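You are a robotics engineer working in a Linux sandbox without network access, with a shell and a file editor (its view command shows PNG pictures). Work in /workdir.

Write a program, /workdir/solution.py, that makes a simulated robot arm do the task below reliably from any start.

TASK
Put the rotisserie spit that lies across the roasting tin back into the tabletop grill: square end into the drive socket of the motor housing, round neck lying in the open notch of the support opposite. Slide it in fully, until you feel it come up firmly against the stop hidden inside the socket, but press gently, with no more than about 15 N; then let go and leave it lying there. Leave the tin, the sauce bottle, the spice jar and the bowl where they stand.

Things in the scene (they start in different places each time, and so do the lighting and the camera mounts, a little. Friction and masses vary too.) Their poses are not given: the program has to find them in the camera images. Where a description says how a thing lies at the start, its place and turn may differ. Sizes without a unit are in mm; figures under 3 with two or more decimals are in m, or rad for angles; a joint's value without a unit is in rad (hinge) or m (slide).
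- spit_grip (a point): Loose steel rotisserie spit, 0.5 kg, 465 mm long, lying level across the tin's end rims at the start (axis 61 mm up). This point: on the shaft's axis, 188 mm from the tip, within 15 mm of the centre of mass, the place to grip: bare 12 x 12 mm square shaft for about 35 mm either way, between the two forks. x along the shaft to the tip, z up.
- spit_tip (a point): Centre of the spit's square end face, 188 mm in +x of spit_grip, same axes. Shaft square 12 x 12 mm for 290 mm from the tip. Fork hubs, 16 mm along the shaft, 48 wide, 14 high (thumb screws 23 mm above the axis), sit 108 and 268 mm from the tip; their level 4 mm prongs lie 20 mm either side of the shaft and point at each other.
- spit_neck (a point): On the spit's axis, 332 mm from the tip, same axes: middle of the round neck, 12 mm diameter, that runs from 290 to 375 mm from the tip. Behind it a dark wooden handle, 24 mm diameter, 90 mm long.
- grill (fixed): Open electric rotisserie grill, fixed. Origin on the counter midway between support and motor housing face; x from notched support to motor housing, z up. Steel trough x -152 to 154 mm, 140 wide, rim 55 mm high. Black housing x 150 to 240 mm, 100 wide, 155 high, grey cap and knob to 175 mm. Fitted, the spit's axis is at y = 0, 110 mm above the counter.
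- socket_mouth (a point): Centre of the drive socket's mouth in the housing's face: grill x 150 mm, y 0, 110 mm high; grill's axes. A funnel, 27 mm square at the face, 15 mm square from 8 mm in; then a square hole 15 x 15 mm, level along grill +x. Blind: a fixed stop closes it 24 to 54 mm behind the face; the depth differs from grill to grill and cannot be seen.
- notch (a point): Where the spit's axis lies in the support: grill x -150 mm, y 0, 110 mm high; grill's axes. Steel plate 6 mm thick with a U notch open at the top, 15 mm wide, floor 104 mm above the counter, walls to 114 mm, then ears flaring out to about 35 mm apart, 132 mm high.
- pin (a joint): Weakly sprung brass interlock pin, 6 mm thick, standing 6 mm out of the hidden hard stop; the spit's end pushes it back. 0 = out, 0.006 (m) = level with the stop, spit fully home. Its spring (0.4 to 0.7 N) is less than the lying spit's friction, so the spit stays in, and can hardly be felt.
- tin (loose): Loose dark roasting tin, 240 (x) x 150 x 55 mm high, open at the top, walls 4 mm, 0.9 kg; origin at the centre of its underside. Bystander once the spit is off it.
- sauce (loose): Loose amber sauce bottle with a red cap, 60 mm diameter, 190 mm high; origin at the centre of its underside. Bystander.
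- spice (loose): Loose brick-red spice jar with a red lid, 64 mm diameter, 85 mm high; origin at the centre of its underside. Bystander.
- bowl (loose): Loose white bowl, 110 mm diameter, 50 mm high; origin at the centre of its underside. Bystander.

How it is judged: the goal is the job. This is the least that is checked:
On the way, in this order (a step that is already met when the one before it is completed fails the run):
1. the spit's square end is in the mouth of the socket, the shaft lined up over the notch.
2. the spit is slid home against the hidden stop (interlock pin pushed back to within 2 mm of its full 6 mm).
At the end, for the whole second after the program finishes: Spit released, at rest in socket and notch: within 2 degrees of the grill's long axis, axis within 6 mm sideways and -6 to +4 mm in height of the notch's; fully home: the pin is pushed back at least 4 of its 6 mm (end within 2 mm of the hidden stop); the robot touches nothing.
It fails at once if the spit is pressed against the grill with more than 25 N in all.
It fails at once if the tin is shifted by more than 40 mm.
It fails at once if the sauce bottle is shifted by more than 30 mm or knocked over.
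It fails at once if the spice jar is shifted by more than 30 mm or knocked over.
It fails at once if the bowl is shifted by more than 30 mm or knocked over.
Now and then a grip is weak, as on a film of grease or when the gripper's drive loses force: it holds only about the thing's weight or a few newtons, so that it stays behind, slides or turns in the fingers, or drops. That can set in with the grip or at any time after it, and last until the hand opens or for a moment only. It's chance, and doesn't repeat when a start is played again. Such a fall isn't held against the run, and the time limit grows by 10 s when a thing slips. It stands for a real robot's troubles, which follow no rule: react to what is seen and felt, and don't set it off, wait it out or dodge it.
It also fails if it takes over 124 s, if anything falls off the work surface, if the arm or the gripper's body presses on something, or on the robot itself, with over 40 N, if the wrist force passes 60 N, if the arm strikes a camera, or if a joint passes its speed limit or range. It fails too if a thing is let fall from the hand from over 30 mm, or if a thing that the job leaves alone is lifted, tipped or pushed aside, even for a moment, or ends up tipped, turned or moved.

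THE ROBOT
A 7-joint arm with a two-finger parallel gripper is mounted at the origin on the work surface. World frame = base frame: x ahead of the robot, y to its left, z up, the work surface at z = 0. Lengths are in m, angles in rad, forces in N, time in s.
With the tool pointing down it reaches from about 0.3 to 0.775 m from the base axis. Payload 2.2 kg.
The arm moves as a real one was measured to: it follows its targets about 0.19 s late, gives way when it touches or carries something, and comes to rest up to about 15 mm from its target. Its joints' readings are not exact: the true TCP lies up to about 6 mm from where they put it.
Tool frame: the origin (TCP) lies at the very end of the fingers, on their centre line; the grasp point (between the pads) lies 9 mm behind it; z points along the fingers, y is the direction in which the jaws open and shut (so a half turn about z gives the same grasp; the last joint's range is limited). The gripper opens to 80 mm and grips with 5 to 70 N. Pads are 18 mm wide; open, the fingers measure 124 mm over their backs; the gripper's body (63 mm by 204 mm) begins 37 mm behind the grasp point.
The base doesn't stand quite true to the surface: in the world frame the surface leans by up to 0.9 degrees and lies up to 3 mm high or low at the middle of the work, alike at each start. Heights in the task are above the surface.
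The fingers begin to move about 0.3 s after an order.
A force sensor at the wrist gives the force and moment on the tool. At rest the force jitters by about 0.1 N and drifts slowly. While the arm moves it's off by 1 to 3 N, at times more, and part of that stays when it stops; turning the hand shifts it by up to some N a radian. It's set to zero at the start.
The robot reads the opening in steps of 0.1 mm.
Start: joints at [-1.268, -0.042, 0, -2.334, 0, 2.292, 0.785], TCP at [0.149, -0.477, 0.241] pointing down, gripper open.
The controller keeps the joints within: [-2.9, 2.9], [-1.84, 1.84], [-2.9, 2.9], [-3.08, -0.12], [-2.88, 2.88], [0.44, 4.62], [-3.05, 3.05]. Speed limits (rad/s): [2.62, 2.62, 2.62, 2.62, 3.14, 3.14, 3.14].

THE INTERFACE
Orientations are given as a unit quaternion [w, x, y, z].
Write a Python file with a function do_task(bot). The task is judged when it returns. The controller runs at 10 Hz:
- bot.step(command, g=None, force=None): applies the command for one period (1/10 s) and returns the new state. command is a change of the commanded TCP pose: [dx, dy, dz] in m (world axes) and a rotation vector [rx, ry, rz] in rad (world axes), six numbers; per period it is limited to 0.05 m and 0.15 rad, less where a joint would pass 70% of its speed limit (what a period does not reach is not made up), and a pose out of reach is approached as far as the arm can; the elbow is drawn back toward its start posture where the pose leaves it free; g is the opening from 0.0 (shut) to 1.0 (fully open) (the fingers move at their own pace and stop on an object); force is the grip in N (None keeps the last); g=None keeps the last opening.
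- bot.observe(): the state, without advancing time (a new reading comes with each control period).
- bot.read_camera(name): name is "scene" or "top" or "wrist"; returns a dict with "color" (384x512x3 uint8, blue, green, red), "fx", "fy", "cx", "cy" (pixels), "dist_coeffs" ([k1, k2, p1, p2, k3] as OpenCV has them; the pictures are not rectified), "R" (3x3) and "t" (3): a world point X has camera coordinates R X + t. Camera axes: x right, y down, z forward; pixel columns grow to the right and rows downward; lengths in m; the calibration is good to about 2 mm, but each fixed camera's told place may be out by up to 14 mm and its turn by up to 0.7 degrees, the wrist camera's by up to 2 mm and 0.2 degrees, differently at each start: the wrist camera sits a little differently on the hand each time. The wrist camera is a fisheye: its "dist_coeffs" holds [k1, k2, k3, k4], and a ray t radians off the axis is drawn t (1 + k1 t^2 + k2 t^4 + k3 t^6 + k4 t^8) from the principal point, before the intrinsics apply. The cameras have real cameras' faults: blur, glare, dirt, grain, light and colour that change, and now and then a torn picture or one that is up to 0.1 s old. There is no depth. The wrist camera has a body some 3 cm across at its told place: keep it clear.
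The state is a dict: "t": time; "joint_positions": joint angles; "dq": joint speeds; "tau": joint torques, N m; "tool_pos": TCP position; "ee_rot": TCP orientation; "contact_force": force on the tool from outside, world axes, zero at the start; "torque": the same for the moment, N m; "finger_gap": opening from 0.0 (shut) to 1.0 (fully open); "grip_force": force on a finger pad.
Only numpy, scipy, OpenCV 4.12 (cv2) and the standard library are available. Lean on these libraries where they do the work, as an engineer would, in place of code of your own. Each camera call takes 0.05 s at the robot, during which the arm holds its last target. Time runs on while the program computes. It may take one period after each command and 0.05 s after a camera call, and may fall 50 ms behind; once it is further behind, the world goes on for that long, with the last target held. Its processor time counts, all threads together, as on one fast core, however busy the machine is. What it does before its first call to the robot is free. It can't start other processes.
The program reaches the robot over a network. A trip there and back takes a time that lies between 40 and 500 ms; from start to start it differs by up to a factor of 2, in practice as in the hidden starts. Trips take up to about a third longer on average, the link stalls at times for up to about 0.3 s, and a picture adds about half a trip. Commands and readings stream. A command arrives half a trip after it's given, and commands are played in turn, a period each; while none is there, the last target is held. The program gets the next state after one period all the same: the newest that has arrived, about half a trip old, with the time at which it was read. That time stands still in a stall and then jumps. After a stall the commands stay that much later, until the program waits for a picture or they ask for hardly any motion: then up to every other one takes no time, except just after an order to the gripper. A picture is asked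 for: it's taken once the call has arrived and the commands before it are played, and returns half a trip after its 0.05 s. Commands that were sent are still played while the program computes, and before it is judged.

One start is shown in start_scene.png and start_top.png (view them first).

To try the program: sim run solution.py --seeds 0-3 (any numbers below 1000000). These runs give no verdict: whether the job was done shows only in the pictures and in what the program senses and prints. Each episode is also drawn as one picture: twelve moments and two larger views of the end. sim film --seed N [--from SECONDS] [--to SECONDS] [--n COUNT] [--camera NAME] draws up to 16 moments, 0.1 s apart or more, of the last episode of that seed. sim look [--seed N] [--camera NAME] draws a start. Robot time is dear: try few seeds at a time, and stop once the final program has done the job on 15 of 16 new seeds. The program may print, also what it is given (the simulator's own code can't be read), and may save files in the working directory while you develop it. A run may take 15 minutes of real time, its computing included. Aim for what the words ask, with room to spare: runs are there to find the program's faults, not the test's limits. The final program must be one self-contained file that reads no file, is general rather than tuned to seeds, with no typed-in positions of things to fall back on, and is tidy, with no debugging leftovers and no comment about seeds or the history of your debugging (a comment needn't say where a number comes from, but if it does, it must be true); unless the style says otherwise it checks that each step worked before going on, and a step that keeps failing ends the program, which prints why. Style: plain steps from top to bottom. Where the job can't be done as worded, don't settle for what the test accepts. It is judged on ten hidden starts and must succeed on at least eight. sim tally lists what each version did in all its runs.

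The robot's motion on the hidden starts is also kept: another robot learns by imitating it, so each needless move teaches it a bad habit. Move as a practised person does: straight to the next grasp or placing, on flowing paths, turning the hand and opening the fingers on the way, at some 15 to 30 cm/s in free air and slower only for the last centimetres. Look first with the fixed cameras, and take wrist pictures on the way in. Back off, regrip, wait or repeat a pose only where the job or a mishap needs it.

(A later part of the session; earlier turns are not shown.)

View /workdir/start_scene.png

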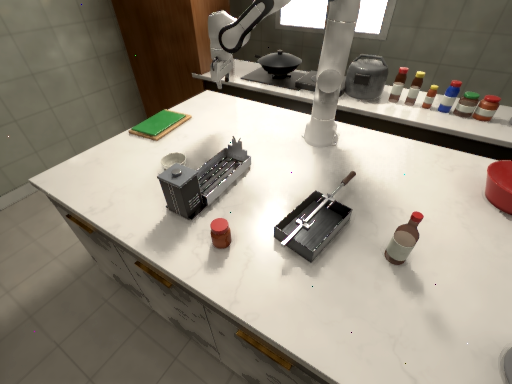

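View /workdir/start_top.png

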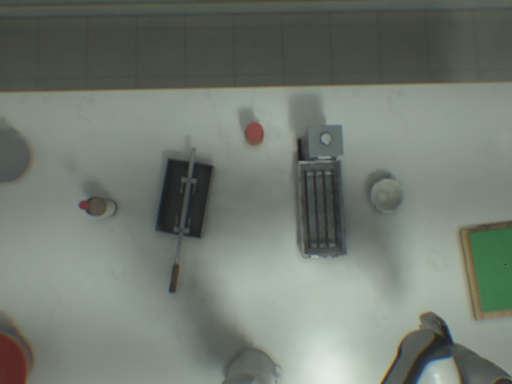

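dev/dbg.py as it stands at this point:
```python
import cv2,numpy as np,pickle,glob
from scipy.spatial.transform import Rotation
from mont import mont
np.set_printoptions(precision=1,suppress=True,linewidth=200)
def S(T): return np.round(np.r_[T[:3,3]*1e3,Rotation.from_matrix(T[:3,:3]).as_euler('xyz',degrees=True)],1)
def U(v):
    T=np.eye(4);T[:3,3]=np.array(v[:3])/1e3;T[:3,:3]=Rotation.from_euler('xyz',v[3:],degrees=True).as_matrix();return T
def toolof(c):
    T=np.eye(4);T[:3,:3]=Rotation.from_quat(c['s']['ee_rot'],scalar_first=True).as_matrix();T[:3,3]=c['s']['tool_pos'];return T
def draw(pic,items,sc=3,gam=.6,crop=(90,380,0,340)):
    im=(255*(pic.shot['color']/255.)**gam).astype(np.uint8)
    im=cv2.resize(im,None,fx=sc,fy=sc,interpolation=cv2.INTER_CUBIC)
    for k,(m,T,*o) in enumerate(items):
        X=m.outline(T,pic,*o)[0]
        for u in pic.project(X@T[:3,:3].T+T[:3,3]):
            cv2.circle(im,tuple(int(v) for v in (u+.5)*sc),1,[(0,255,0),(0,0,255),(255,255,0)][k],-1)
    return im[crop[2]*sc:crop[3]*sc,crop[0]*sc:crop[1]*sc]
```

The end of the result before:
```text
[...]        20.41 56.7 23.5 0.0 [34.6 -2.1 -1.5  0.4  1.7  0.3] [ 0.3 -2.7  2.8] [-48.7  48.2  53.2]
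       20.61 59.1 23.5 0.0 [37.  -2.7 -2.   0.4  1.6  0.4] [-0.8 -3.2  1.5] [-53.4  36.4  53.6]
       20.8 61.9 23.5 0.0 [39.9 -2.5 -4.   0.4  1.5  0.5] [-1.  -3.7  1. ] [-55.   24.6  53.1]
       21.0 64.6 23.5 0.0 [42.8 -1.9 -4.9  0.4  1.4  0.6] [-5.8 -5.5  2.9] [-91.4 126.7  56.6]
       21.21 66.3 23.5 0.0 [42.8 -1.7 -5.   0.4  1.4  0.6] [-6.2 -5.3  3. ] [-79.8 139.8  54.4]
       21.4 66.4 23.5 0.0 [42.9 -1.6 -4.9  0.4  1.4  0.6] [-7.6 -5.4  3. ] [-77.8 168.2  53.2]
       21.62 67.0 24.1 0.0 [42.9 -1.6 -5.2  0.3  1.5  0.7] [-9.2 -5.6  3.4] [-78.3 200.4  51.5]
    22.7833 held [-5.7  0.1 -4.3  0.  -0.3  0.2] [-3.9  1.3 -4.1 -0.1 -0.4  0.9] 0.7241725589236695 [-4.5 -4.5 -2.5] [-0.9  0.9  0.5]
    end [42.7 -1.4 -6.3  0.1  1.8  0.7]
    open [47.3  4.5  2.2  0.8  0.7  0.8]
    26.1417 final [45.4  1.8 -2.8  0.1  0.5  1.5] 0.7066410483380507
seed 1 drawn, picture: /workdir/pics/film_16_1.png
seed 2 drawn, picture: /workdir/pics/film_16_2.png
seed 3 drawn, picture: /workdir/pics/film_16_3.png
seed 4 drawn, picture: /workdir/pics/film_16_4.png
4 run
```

```bash
cd /workdir; cat > dev/t6.py <<'E'
import sys;sys.path.insert(0,'dev')
from head import *
from dbg import *
GR=pose(z=-.009,roll=np.pi)
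I=[];J=[]
D=[('8575220',[659.1,-209.5,100.4,-.9,1.4,10.2],[-7.1,2.9,2.4,0,-.3,.2],[554.9,223.9,63.7,1.1,1.4,-3.6]),('7748392',[691.4,197.4,100.8,-.2,.2,-10.7],[-5.3,-.8,-2.1,.1,-.3,0],[550.2,-244.1,60.1,-.4,.5,-9]),('6705024',[677.2,-238.8,110.5,-.1,-.2,2.4],[-2.8,2.3,-4.3,0,.1,-.2],[490.9,264.4,66,1.9,-.6,-10]),('0046556',[732.8,243,112.1,-.6,.4,-10.3],[-5.7,.1,-4.3,0,-.3,.2],[512.8,-279.6,59.8,1,1.8,-8.7])]
for f,G,h,s0 in D:
    P=[p for p in pickle.load(open(glob.glob(f'data/r_*{f}.pkl')[0],'rb'))['pics'] if p['name']=='wrist']
    c=P[1];p=Picture(c);T=toolof(c);s=T@GR@U(h);p.in_front=[(hand_model(c['s']['finger_gap']),T),(SPIT,s)]
    I.append(draw(p,[(GRILL,U(G)),(SPIT,s)]))
    c=P[0];p=Picture(c);T=toolof(c);p.in_front=[(hand_model(c['s']['finger_gap']),T)]
    J.append(draw(p,[(SPIT,U(s0))],crop=(150,310,0,340)))
mont(I,'m.png',2);mont(J,'m2.png',4)
E
python3 dev/t6.py
```

View /workdir/m.png

View /workdir/m2.png

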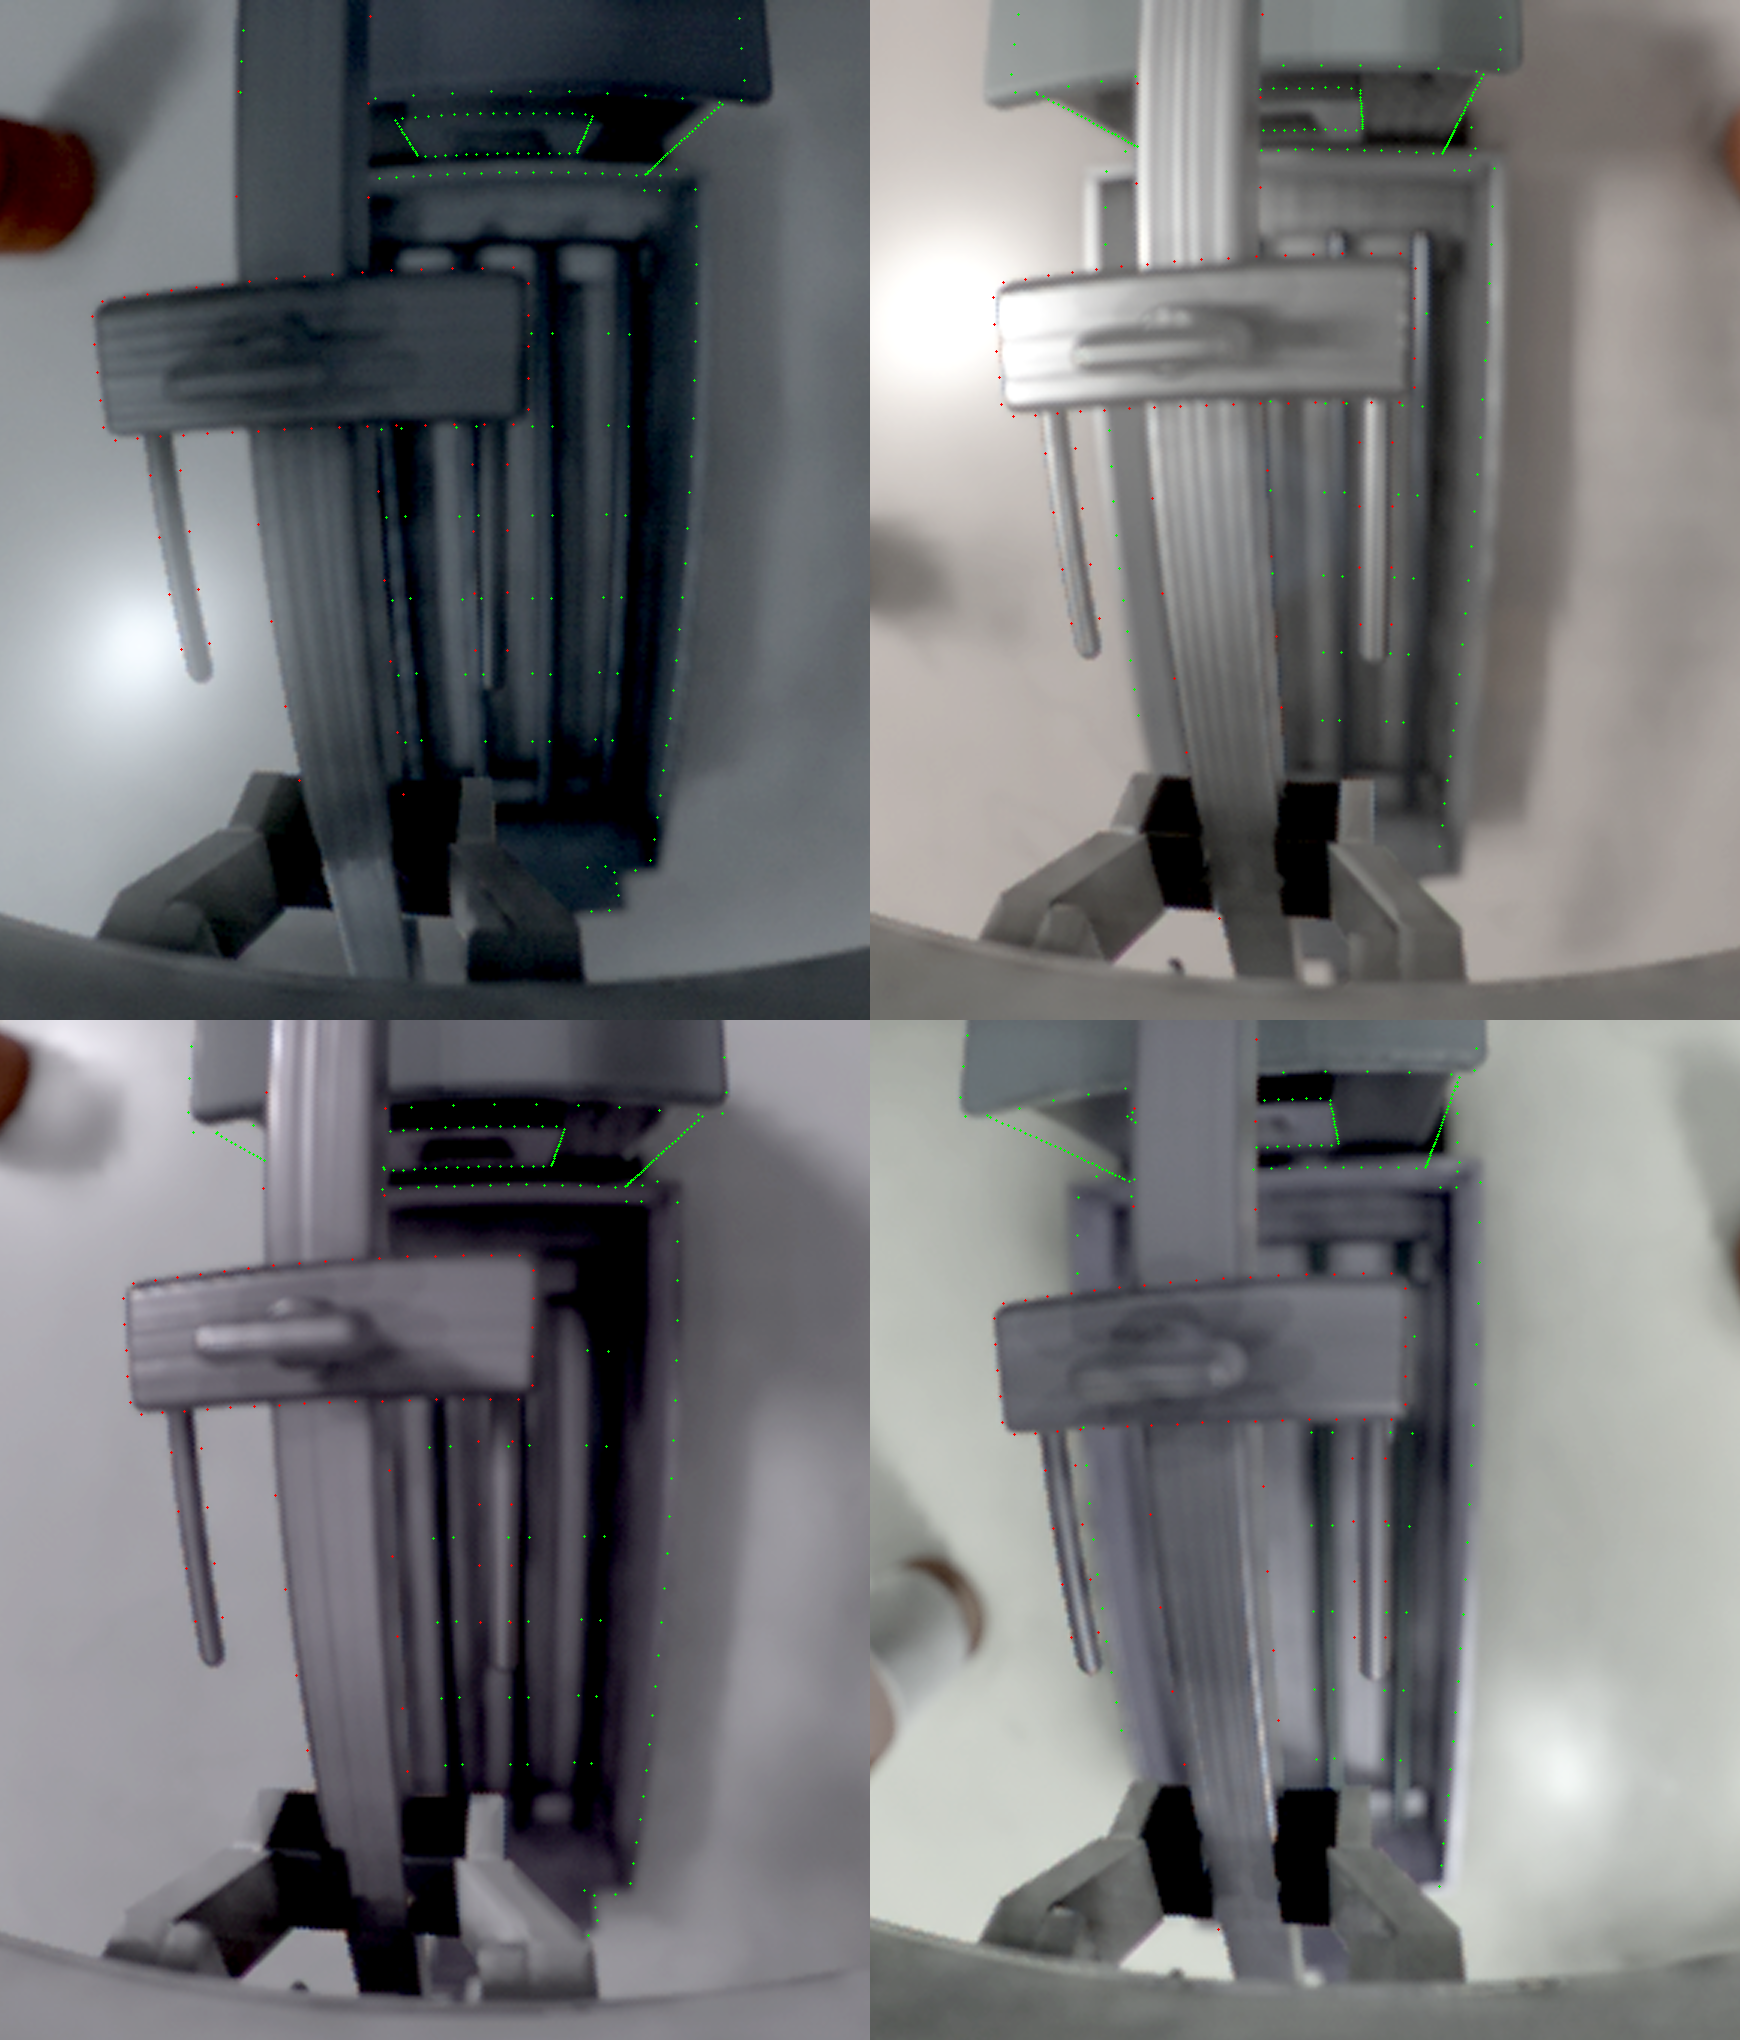

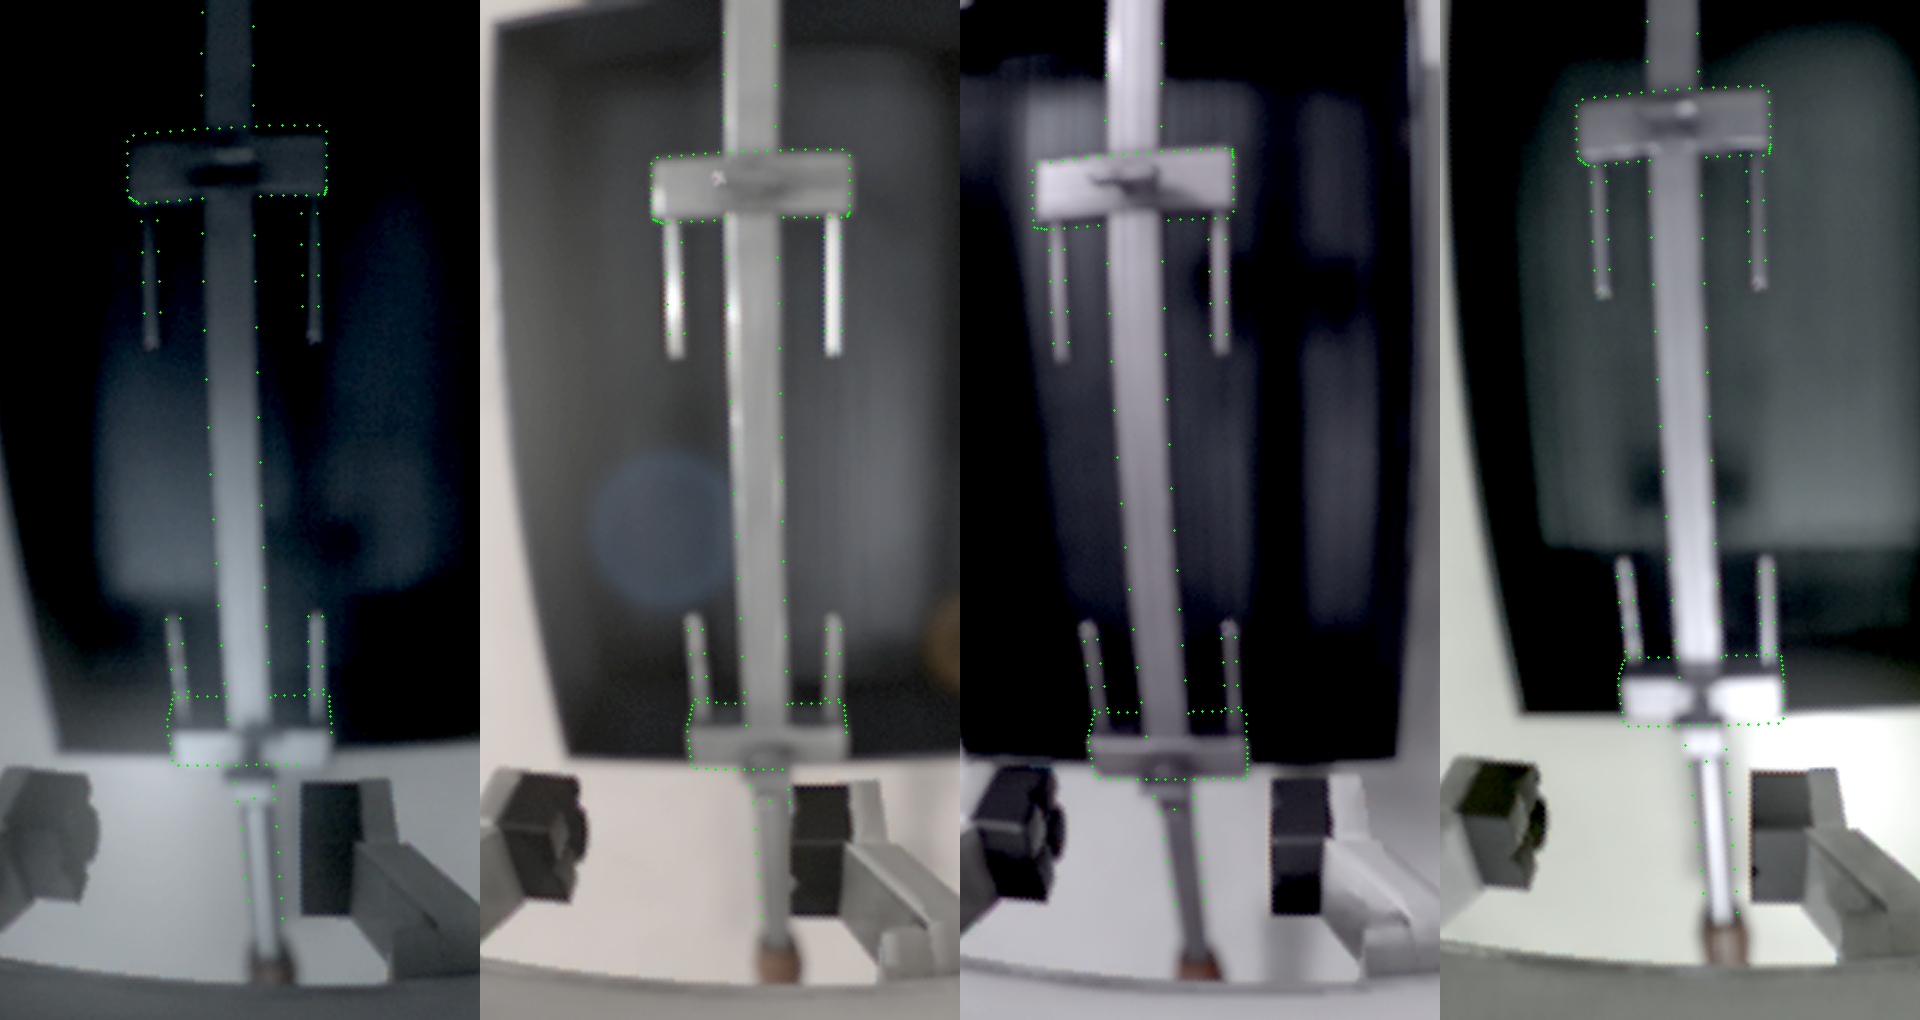

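```bash
cd /workdir; python3 -c "
import sys;sys.path.insert(0,'dev')
from dbg import *
I=[]
for f in ('pics/film_8_3.png','pics/film_8_4.png','pics/film_16_3.png'):
    I.append(cv2.resize(cv2.imread(f)[750:900,190:390],None,fx=3,fy=3,interpolation=cv2.INTER_CUBIC))
for f in sorted(glob.glob('data/tilt/*')):
    P=[p for p in pickle.load(open(f,'rb'))['pics'] if p['name']=='wrist']
    for i in (3,4,5): I.append(cv2.resize((255*(P[i]['color'][0:150,120:320]/255)**.6).astype('uint8'),None,fx=3,fy=3,interpolation=cv2.INTER_CUBIC))
mont(I,'m.png')"
```

View /workdir/m.png

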